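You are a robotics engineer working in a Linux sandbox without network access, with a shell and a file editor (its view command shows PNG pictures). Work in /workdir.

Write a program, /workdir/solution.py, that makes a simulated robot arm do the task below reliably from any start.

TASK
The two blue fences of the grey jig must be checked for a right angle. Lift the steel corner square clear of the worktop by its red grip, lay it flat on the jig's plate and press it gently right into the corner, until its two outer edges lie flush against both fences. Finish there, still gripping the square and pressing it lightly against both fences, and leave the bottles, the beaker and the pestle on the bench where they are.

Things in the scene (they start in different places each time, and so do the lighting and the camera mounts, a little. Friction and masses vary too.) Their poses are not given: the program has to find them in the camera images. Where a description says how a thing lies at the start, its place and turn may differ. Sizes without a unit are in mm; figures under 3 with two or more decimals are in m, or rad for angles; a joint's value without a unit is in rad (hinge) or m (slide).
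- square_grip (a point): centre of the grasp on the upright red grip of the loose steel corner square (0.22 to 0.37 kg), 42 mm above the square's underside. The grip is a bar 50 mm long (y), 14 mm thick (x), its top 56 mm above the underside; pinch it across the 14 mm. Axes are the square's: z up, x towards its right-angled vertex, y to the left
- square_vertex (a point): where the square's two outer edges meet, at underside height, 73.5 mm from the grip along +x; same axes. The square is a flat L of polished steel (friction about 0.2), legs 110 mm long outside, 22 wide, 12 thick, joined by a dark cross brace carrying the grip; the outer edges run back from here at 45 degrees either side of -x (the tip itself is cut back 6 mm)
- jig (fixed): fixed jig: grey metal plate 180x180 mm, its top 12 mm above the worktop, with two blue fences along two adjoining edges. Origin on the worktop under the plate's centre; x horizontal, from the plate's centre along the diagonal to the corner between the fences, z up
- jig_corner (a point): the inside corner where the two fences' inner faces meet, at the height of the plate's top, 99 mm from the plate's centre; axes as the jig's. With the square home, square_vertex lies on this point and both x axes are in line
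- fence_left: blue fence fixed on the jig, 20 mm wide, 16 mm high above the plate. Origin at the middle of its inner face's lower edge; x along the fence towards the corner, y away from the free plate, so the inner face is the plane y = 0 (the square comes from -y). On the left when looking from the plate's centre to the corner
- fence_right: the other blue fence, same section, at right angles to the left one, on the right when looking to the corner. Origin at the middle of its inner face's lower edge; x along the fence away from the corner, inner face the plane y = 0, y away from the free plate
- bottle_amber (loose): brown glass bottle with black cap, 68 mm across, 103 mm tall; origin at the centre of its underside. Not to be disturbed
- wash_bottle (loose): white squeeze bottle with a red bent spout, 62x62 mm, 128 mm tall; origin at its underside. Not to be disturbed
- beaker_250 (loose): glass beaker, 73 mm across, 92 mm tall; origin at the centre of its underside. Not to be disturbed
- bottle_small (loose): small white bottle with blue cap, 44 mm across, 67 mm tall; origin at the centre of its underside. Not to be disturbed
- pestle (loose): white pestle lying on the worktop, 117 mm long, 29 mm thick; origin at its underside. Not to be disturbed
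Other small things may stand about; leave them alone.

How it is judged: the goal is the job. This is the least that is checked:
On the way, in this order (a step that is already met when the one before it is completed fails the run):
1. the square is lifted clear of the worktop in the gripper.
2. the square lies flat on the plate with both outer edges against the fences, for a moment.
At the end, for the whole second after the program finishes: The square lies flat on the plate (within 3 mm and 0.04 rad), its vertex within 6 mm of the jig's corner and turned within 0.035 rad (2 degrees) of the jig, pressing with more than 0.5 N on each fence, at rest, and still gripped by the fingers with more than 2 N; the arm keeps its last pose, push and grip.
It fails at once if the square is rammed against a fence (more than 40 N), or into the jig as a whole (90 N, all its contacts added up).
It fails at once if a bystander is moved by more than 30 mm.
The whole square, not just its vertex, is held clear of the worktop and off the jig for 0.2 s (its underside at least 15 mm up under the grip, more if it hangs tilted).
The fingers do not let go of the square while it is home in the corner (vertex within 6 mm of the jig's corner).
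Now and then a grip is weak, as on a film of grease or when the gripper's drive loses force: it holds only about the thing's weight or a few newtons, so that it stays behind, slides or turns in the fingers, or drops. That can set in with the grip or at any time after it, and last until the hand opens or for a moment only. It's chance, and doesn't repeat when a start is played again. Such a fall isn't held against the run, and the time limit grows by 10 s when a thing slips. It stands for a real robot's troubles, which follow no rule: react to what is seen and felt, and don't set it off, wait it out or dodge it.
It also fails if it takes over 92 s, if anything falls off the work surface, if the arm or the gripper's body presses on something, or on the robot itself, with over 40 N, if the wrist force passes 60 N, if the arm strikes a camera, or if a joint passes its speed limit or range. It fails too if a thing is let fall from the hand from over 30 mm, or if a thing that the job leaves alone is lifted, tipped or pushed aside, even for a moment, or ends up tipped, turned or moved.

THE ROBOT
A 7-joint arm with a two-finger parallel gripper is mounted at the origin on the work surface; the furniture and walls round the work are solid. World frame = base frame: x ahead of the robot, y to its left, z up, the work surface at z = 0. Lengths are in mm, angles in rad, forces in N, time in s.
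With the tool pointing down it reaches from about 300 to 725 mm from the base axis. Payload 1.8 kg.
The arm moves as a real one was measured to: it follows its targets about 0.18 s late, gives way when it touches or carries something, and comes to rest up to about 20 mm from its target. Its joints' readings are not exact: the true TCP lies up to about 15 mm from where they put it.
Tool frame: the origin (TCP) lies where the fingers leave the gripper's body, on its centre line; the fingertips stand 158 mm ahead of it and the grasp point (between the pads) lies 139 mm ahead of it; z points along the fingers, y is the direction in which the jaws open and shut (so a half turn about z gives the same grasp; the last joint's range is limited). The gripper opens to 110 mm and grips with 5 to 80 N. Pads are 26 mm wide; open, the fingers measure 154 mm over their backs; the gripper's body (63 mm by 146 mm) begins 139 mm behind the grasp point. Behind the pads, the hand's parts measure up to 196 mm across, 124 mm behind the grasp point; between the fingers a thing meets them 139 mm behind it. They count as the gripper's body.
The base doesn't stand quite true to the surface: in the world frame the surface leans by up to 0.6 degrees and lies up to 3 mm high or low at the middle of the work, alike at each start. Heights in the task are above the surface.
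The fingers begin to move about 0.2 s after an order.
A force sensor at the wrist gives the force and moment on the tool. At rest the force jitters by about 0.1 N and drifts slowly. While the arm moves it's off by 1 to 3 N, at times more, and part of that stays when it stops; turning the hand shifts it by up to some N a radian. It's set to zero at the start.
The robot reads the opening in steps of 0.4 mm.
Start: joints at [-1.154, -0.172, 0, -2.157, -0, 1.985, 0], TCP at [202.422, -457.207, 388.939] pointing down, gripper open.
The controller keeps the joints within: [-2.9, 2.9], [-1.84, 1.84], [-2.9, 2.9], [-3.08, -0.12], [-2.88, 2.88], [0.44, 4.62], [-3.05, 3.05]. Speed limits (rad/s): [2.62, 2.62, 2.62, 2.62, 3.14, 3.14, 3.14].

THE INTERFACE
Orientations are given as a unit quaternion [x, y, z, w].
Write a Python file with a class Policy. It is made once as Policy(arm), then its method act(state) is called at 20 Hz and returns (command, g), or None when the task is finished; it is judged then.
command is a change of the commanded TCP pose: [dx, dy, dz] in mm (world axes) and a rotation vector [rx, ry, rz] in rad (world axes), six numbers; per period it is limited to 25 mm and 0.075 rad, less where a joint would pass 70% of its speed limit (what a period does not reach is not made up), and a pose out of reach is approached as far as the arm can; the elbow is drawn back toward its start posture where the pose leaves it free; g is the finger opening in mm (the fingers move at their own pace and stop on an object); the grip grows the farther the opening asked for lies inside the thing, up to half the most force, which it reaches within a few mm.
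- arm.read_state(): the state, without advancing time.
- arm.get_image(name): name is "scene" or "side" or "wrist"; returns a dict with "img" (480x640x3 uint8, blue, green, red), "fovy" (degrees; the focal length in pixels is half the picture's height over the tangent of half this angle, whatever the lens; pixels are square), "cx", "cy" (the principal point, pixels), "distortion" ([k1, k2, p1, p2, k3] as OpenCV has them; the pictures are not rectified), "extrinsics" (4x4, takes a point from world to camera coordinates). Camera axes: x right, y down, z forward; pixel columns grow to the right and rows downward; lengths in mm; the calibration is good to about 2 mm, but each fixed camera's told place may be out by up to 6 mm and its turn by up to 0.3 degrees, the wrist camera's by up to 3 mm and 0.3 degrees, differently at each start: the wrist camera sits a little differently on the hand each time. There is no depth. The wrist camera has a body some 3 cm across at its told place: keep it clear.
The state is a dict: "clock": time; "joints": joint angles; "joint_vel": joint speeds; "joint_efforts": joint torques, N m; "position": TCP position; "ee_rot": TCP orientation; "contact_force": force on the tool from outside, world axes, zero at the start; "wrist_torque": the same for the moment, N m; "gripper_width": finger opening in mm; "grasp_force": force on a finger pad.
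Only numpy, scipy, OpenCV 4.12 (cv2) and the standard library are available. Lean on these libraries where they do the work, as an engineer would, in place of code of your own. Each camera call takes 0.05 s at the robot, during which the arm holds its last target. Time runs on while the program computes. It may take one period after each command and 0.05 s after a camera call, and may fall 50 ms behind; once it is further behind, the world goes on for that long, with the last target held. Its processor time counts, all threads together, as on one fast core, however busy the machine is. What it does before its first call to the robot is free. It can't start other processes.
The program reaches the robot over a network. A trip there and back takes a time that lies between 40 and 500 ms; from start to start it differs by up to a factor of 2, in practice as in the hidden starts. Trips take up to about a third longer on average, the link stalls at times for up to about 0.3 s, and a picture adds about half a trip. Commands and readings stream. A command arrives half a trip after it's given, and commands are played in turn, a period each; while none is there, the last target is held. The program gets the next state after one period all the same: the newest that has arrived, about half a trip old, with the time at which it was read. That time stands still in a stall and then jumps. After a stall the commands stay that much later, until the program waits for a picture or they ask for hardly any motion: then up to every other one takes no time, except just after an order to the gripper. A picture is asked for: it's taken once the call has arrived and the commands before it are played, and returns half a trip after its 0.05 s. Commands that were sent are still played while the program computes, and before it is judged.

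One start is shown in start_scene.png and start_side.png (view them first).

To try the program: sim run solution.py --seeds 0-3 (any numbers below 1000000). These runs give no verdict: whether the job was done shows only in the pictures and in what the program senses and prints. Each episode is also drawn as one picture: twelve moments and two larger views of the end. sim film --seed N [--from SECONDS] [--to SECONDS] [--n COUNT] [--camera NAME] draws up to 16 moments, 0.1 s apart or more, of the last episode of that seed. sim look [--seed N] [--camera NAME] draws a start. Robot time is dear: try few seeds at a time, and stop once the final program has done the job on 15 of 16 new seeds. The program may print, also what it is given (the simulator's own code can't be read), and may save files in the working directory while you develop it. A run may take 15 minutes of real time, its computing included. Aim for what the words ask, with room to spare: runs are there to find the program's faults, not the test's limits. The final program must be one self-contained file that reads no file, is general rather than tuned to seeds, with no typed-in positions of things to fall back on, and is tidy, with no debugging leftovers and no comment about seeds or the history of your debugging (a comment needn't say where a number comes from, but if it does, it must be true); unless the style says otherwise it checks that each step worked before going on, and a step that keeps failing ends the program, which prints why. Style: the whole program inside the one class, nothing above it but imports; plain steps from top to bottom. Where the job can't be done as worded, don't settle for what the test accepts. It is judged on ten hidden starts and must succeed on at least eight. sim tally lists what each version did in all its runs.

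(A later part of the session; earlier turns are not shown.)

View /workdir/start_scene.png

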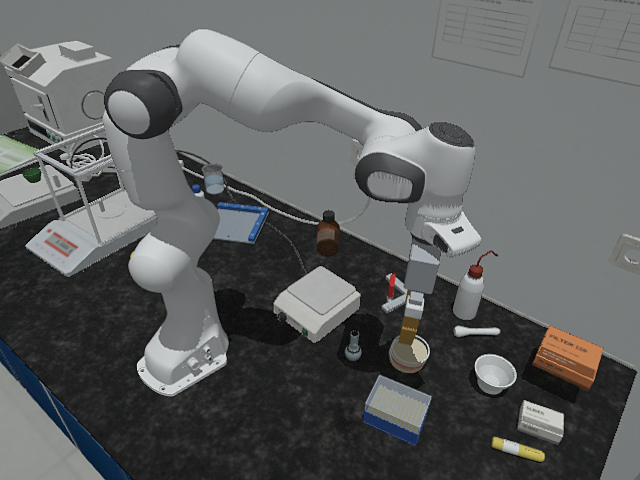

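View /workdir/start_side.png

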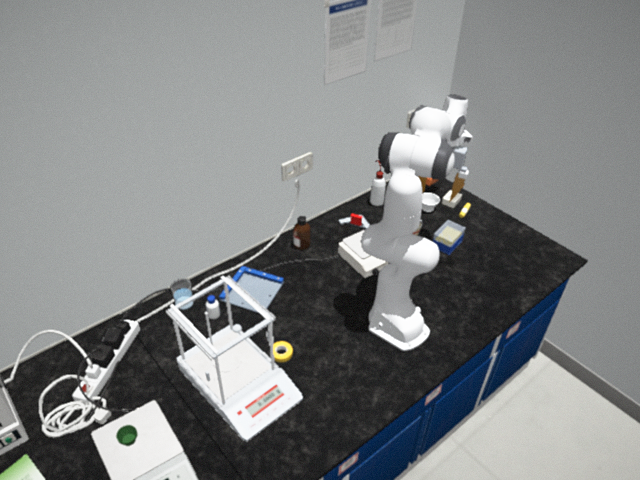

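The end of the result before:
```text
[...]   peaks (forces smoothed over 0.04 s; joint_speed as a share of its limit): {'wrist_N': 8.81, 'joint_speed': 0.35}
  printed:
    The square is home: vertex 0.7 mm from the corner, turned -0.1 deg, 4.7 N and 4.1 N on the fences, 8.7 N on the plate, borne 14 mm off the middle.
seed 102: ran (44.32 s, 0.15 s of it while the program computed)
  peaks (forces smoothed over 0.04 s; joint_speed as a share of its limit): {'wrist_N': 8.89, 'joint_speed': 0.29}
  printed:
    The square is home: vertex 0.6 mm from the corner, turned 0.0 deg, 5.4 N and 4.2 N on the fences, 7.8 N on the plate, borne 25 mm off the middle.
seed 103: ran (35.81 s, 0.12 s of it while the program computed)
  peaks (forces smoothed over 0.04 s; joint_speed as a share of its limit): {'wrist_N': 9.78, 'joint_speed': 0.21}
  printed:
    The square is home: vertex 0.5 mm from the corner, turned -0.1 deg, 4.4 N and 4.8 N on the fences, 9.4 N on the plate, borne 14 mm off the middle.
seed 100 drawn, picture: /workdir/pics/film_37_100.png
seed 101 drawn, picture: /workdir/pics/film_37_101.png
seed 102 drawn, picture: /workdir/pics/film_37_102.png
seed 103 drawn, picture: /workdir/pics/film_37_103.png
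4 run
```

```bash
cd /workdir; sim run solution.py --seeds 104-109 | grep -v drawn
```

```text
seed 104: ran (41.87 s, 0.13 s of it while the program computed)
  peaks (forces smoothed over 0.04 s; joint_speed as a share of its limit): {'wrist_N': 9.6, 'joint_speed': 0.23}
  printed:
    The square is home: vertex 0.9 mm from the corner, turned 0.1 deg, 4.9 N and 5.6 N on the fences, 7.3 N on the plate, borne 6 mm off the middle.
seed 105: ran (36.06 s, 0.15 s of it while the program computed)
  peaks (forces smoothed over 0.04 s; joint_speed as a share of its limit): {'wrist_N': 9.04, 'joint_speed': 0.46}
  printed:
    The square is home: vertex 0.9 mm from the corner, turned -0.0 deg, 4.8 N and 4.2 N on the fences, 9.2 N on the plate, borne 18 mm off the middle.
seed 106: ran (36.73 s, 0.2 s of it while the program computed)
  peaks (forces smoothed over 0.04 s; joint_speed as a share of its limit): {'wrist_N': 11.58, 'joint_speed': 0.4}
  printed:
    The square is home: vertex 0.4 mm from the corner, turned -0.0 deg, 4.1 N and 4.7 N on the fences, 8.2 N on the plate, borne 4 mm off the middle.
seed 107: ran (36.7 s, 0.18 s of it while the program computed)
  peaks (forces smoothed over 0.04 s; joint_speed as a share of its limit): {'wrist_N': 8.79, 'joint_speed': 0.52}
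  printed:
    The square is home: vertex 0.3 mm from the corner, turned -0.2 deg, 4.5 N and 4.6 N on the fences, 9.4 N on the plate, borne 10 mm off the middle.
seed 108: ran (43.24 s, 0.21 s of it while the program computed)
  peaks (forces smoothed over 0.04 s; joint_speed as a share of its limit): {'wrist_N': 9.57, 'joint_speed': 0.29}
  printed:
    The square is home: vertex 1.1 mm from the corner, turned 0.3 deg, 4.8 N and 4.9 N on the fences, 9.0 N on the plate, borne 15 mm off the middle.
seed 109: ran (34.31 s, 0.07 s of it while the program computed)
  peaks (forces smoothed over 0.04 s; joint_speed as a share of its limit): {'wrist_N': 9.56, 'joint_speed': 0.28}
  printed:
    The square is home: vertex 1.0 mm from the corner, turned 0.3 deg, 4.6 N and 4.7 N on the fences, 8.8 N on the plate, borne 13 mm off the middle.
6 run
```

```bash
cd /workdir; sim run solution.py --seeds 110-115 | grep -v drawn; sim tally | tail -12; cat > dev/ends.py <<'E'
import cv2,glob,numpy as np
W=[];D=[]
for s in range(100,116):
    im=cv2.imread(glob.glob('/workdir/pics/film_*_%d.png'%s)[0])
    w=cv2.resize(im[700:1030,90:510],None,fx=1.1,fy=1.1); cv2.putText(w,str(s),(5,25),0,.8,(0,255,255),2); W.append(w)
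    a,b=im[0:225,0:300],im[450:675,900:1200]
    d=cv2.absdiff(a,b).max(2); o=b.copy(); o[d>25]=(255,0,255)
    o=cv2.resize(o[70:225,60:300],None,fx=2,fy=2,interpolation=cv2.INTER_NEAREST); cv2.putText(o,str(s),(5,25),0,.8,(0,255,255),2); D.append(o)
for n,L in(('s5',W),('s6',D)): cv2.imwrite('/workdir/dev/%s.png'%n,np.vstack([np.hstack(L[i:i+4]) for i in range(0,16,4)]))
E
python3 dev/ends.py
```

View /workdir/dev/s5.png

View /workdir/dev/s6.png

```text
seed 110: ran (37.01 s, 0.17 s of it while the program computed)
  peaks (forces smoothed over 0.04 s; joint_speed as a share of its limit): {'wrist_N': 10.59, 'joint_speed': 0.36}
  printed:
    The square is home: vertex 0.4 mm from the corner, turned 0.0 deg, 4.1 N and 4.2 N on the fences, 8.4 N on the plate, borne 8 mm off the middle.
seed 111: ran (39.53 s, 0.16 s of it while the program computed)
  peaks (forces smoothed over 0.04 s; joint_speed as a share of its limit): {'wrist_N': 11.09, 'joint_speed': 0.24}
  printed:
    The square is home: vertex 1.1 mm from the corner, turned -0.1 deg, 4.6 N and 5.3 N on the fences, 8.7 N on the plate, borne 3 mm off the middle.
seed 112: ran (43.21 s, 0.08 s of it while the program computed)
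  peaks (forces smoothed over 0.04 s; joint_speed as a share of its limit): {'wrist_N': 12.27, 'joint_speed': 0.24}
  printed:
    The square is home: vertex 1.0 mm from the corner, turned -0.3 deg, 3.9 N and 4.7 N on the fences, 7.1 N on the plate, borne 22 mm off the middle.
seed 113: stopped at 9.27 s: the arm or the gripper's body pressed on something with over 40 N (gripper body/arm wrist3 on wall_outlet_c3) (9.27 s, 0.13 s of it while the program computed)
  peaks (forces smoothed over 0.04 s; joint_speed as a share of its limit): {'wrist_N': 32.76, 'joint_speed': 0.27}
  printed:
    Attempt 1 failed at 9.2 s: the hand has run into something.
seed 114: ran (38.05 s, 0.2 s of it while the program computed)
  peaks (forces smoothed over 0.04 s; joint_speed as a share of its limit): {'wrist_N': 10.32, 'joint_speed': 0.43}
  printed:
    The square is home: vertex 0.3 mm from the corner, turned -0.0 deg, 4.5 N and 4.8 N on the fences, 8.3 N on the plate, borne 4 mm off the middle.
seed 115: ran (41.38 s, 0.17 s of it while the program computed)
  peaks (forces smoothed over 0.04 s; joint_speed as a share of its limit): {'wrist_N': 9.68, 'joint_speed': 0.3}
  printed:
    The square is home: vertex 1.2 mm from the corner, turned 0.2 deg, 4.5 N and 4.7 N on the fences, 8.5 N on the plate, borne 14 mm off the middle.
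6 run
version 12, dev/inj_mid.py: 1 runs, on seeds 9; peak wrist force 7 N, highest fall 113 mm, largest shift of a thing to be left alone 0 mm
version 13, dev/inj_jig.py: 1 runs, on seeds 10; peak wrist force 7 N, highest fall 94 mm, largest shift of a thing to be left alone 0 mm
version 14, dev/inj_home.py: 1 runs, on seeds 11; peak wrist force 4 N, highest fall 0 mm, largest shift of a thing to be left alone 0 mm
version 15, dev/inj_roll.py: 1 runs, on seeds 8; peak wrist force 9 N, highest fall 0 mm, largest shift of a thing to be left alone 0 mm
version 16, dev/inj_home.py: 1 runs, on seeds 11; peak wrist force 13 N, highest fall 0 mm, largest shift of a thing to be left alone 0 mm
version 17, dev/inj_roll.py: 1 runs, on seeds 8; peak wrist force 15 N, highest fall 0 mm, largest shift of a thing to be left alone 0 mm
version 18, dev/inj_jig.py: 1 runs, on seeds 12; peak wrist force 16 N, highest fall 92 mm, largest shift of a thing to be left alone 0 mm
version 19, dev/logged.py: 2 runs, on seeds 13-14; peak wrist force 17 N, highest fall 0 mm, largest shift of a thing to be left alone 0 mm
version 20, dev/logged.py: 3 runs, on seeds 12-14; peak wrist force 11 N, highest fall 0 mm, largest shift of a thing to be left alone 0 mm
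version 21, dev/logged.py: 6 runs, on seeds 14-19; peak wrist force 13 N, highest fall 0 mm, largest shift of a thing to be left alone 0 mm
version 22, dev/inj_home.py: 1 runs, on seeds 20; peak wrist force 10 N, highest fall 0 mm, largest shift of a thing to be left alone 0 mm
version 23, solution.py as it stands: 16 runs, on seeds 100-115; peak wrist force 33 N, highest fall 0 mm, largest shift of a thing to be left alone 0 mm
```

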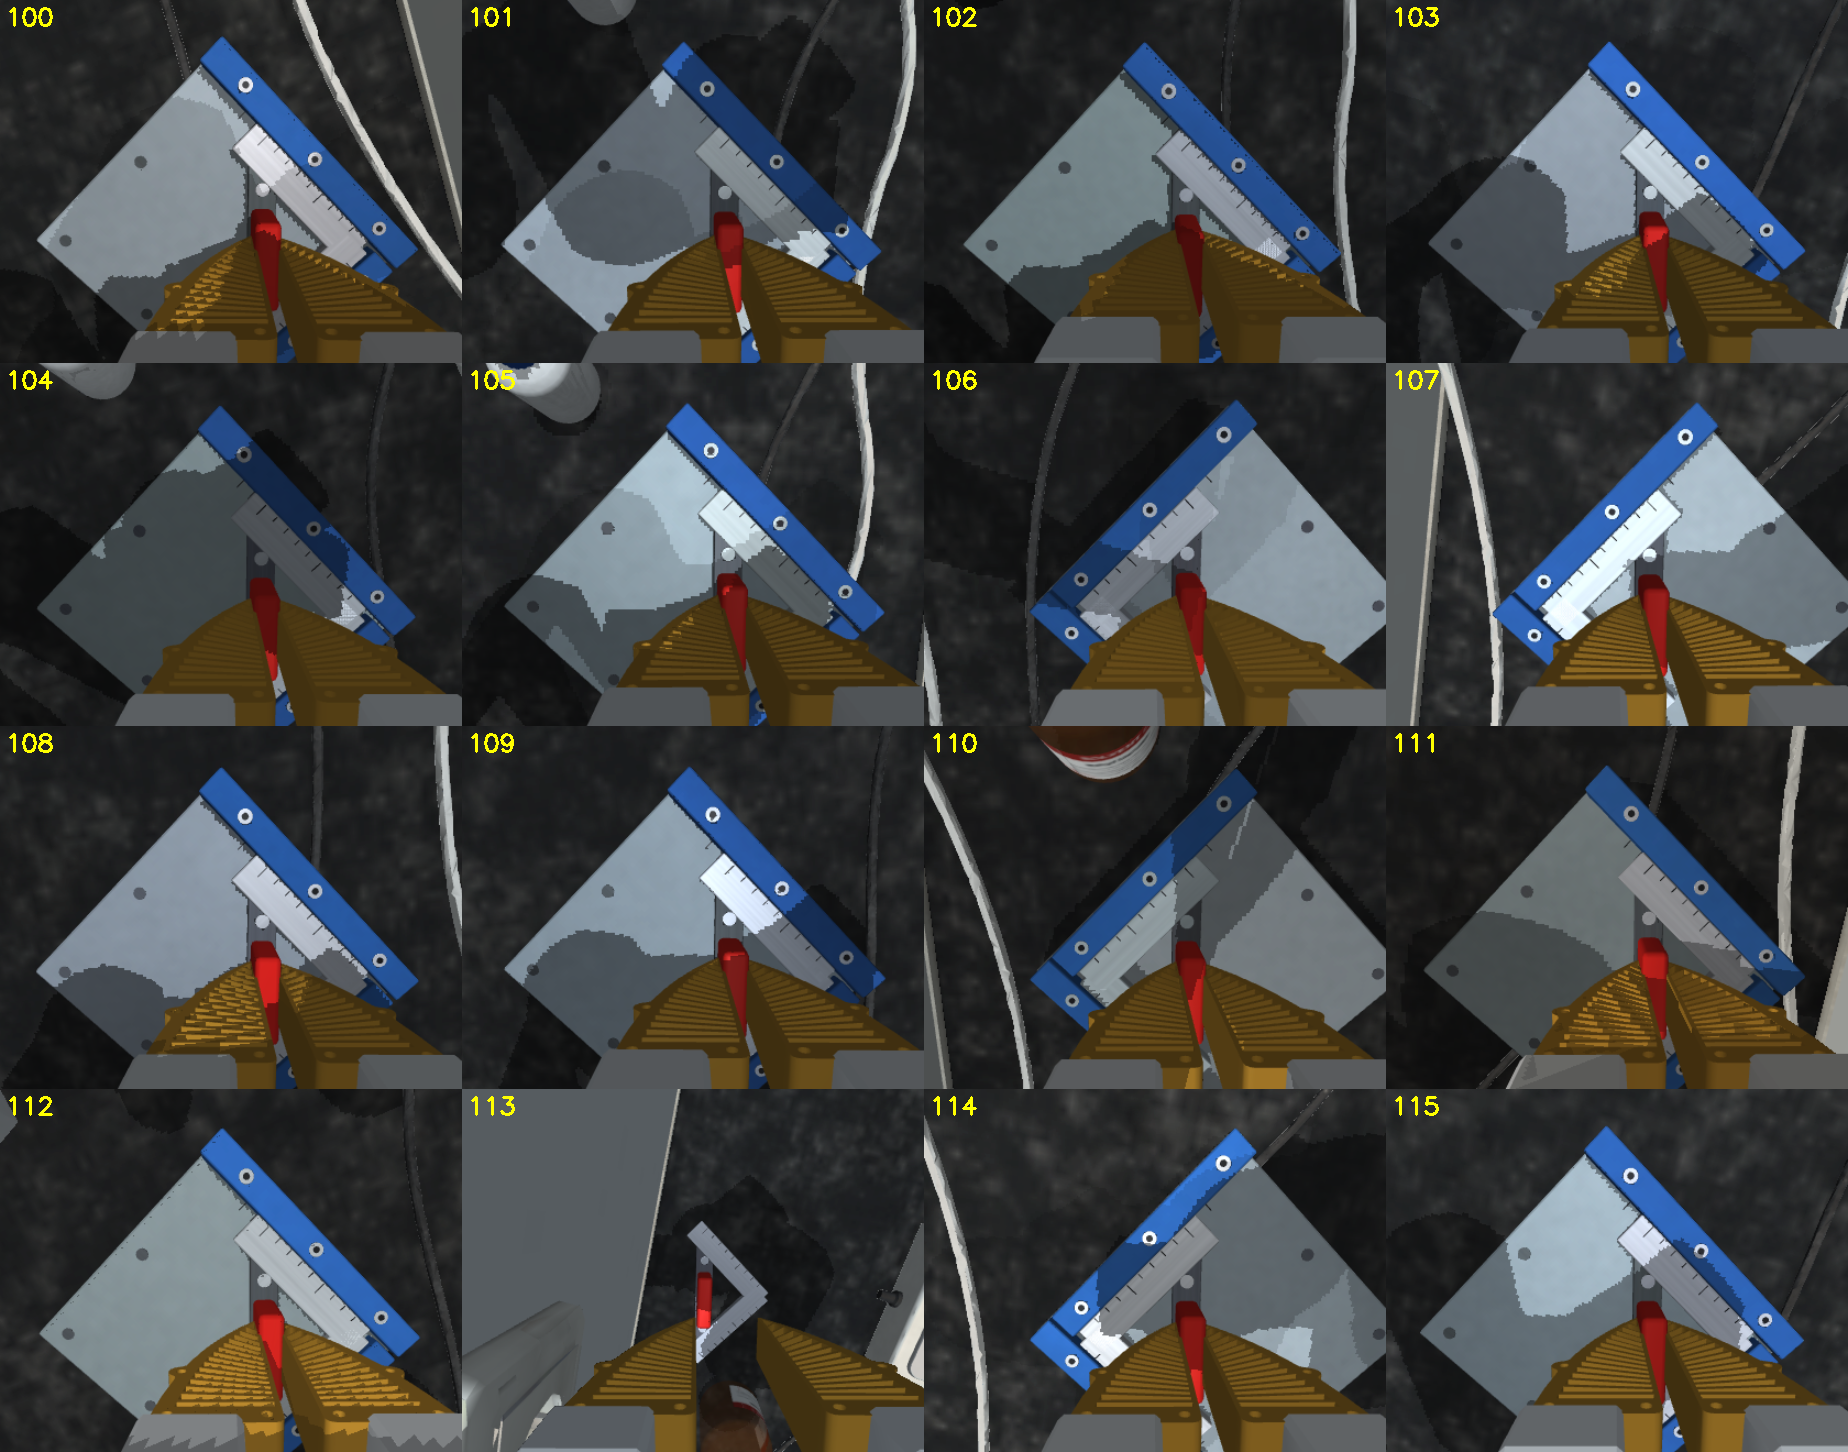

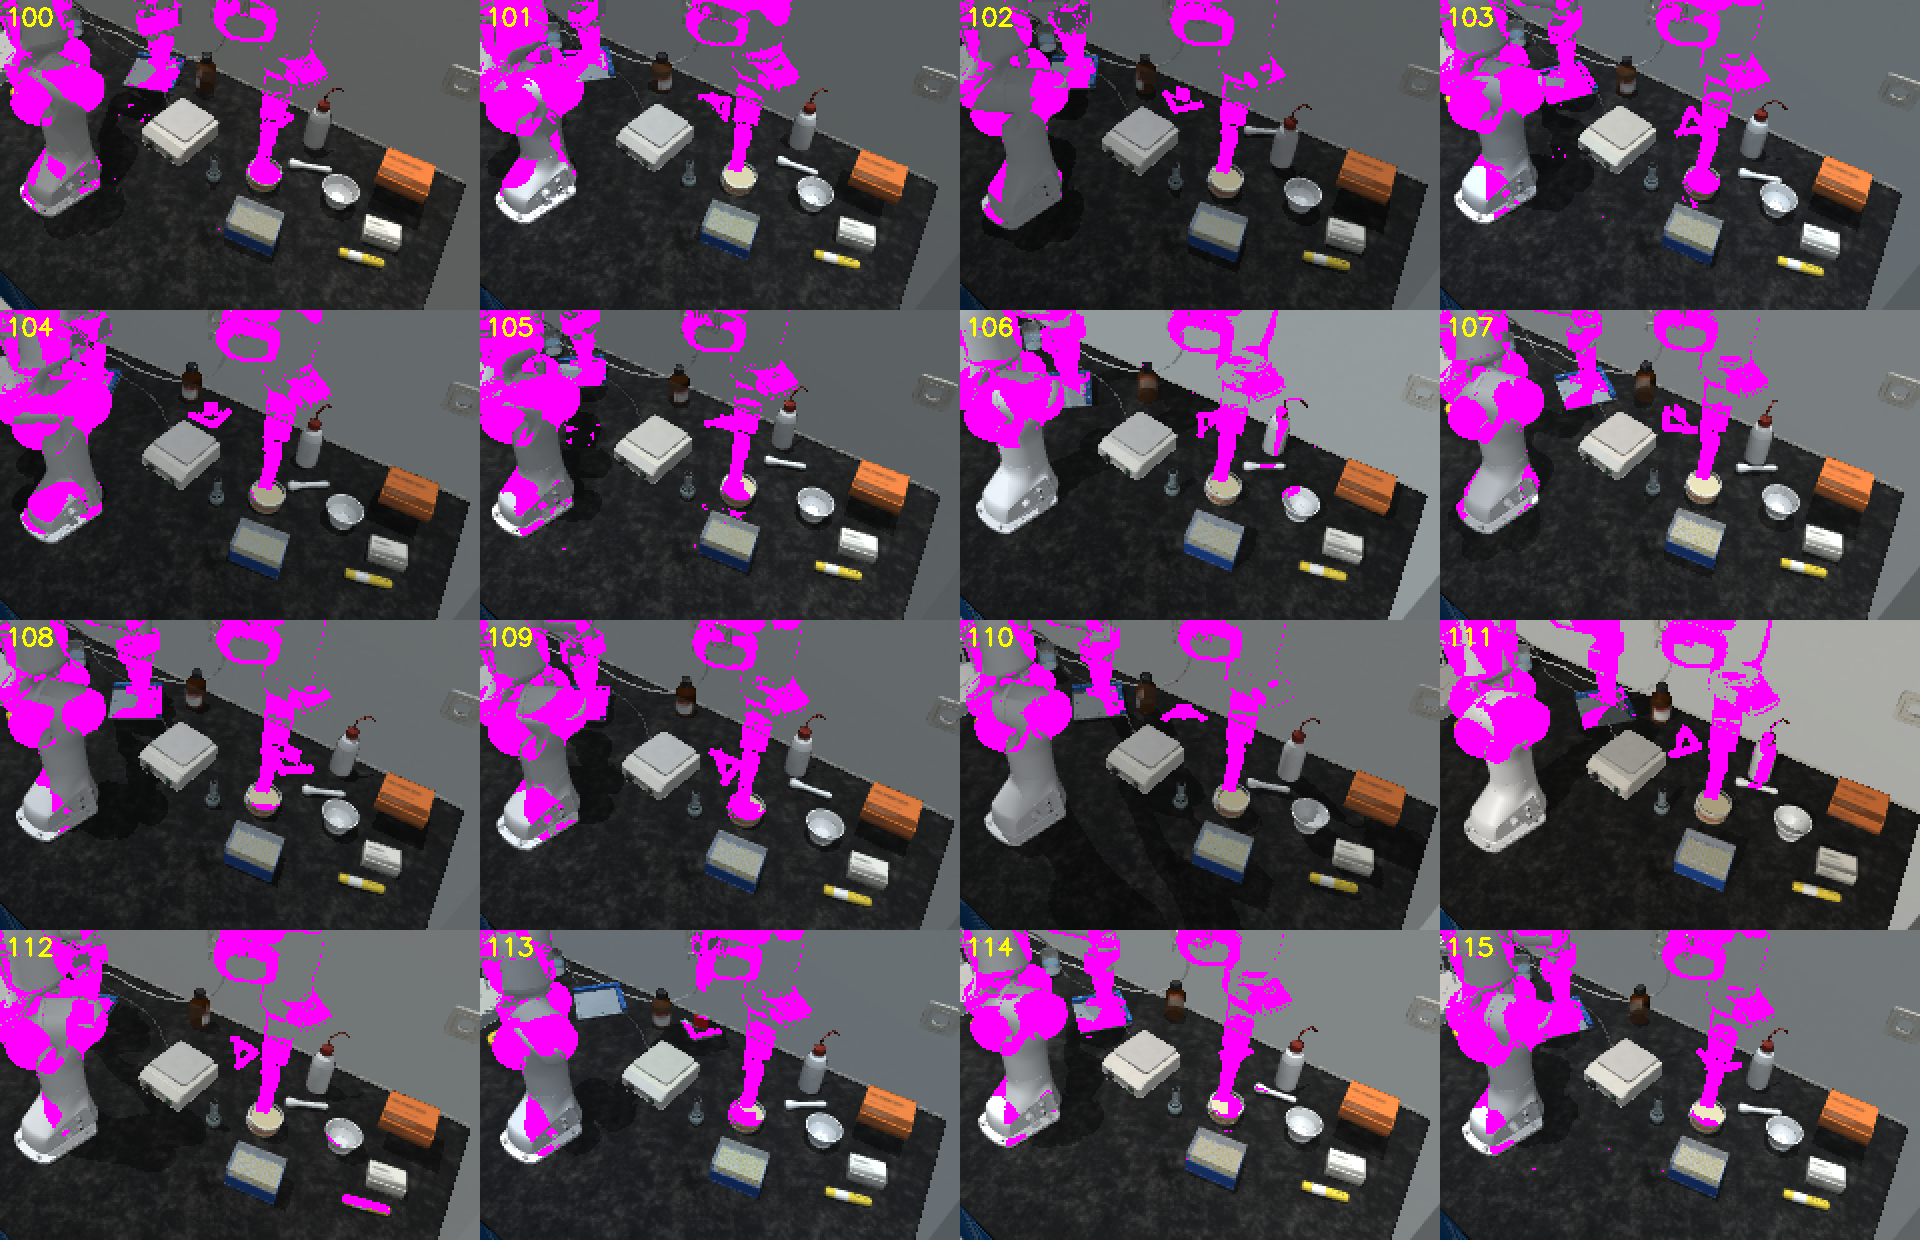

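```bash
cd /workdir; sim film --seed 113 --from 7.4 --to 9.27 --n 6 --camera side; sim film --seed 113 --from 7.4 --to 9.27 --n 6 --camera wrist; sim tally | head -12
```

```bash
cd /workdir; sleep 20; ls -t pics | head -4
```

```text
picture: /workdir/pics/part_0_113.png
picture: /workdir/pics/part_1_113.png
versions 1-11: 14 runs
version 12, dev/inj_mid.py: 1 runs, on seeds 9; peak wrist force 7 N, highest fall 113 mm, largest shift of a thing to be left alone 0 mm
version 13, dev/inj_jig.py: 1 runs, on seeds 10; peak wrist force 7 N, highest fall 94 mm, largest shift of a thing to be left alone 0 mm
version 14, dev/inj_home.py: 1 runs, on seeds 11; peak wrist force 4 N, highest fall 0 mm, largest shift of a thing to be left alone 0 mm
version 15, dev/inj_roll.py: 1 runs, on seeds 8; peak wrist force 9 N, highest fall 0 mm, largest shift of a thing to be left alone 0 mm
version 16, dev/inj_home.py: 1 runs, on seeds 11; peak wrist force 13 N, highest fall 0 mm, largest shift of a thing to be left alone 0 mm
version 17, dev/inj_roll.py: 1 runs, on seeds 8; peak wrist force 15 N, highest fall 0 mm, largest shift of a thing to be left alone 0 mm
version 18, dev/inj_jig.py: 1 runs, on seeds 12; peak wrist force 16 N, highest fall 92 mm, largest shift of a thing to be left alone 0 mm
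version 19, dev/logged.py: 2 runs, on seeds 13-14; peak wrist force 17 N, highest fall 0 mm, largest shift of a thing to be left alone 0 mm
version 20, dev/logged.py: 3 runs, on seeds 12-14; peak wrist force 11 N, highest fall 0 mm, largest shift of a thing to be left alone 0 mm
version 21, dev/logged.py: 6 runs, on seeds 14-19; peak wrist force 13 N, highest fall 0 mm, largest shift of a thing to be left alone 0 mm
version 22, dev/inj_home.py: 1 runs, on seeds 20; peak wrist force 10 N, highest fall 0 mm, largest shift of a thing to be left alone 0 mm
```

```text
part_1_113.png
part_0_113.png
film_49_115.png
film_49_114.png
```

View /workdir/pics/part_0_113.png

View /workdir/pics/part_1_113.png

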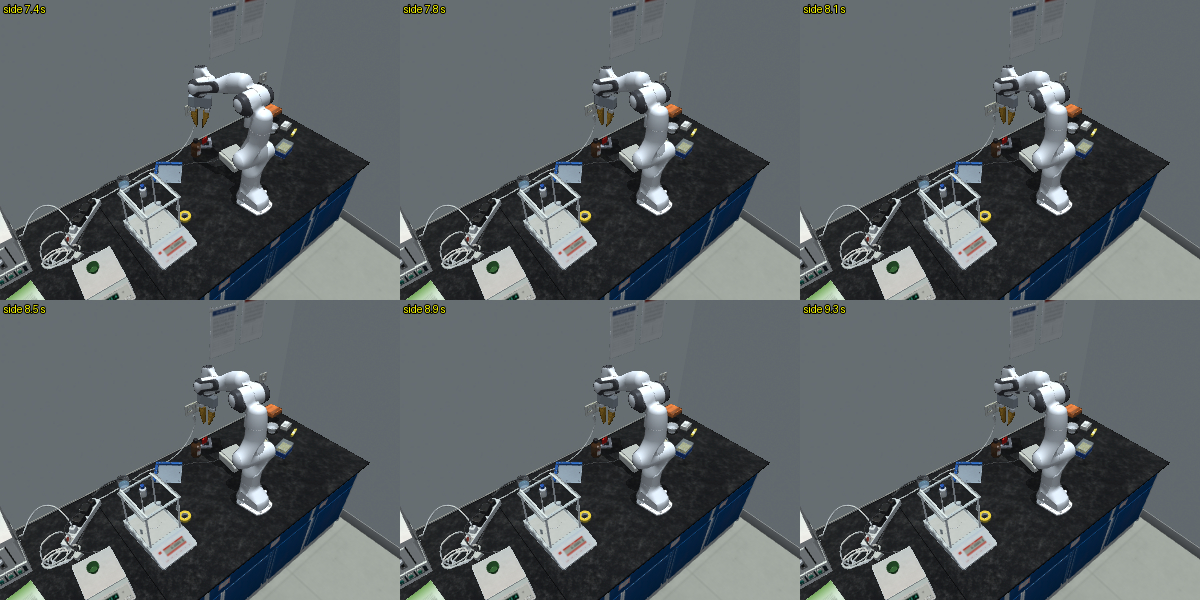

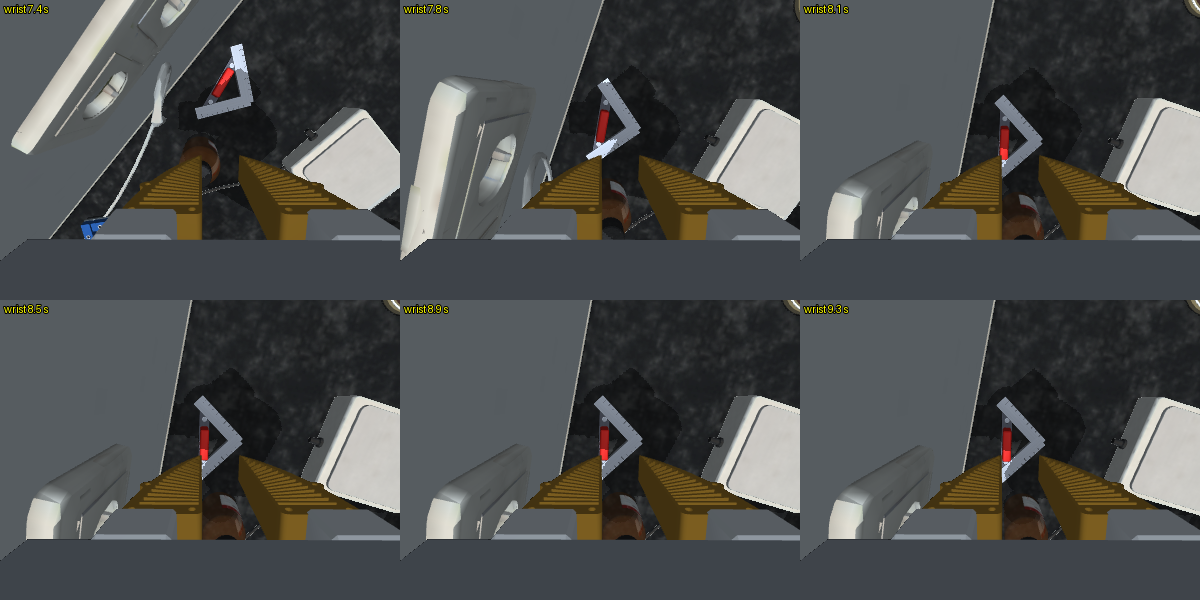

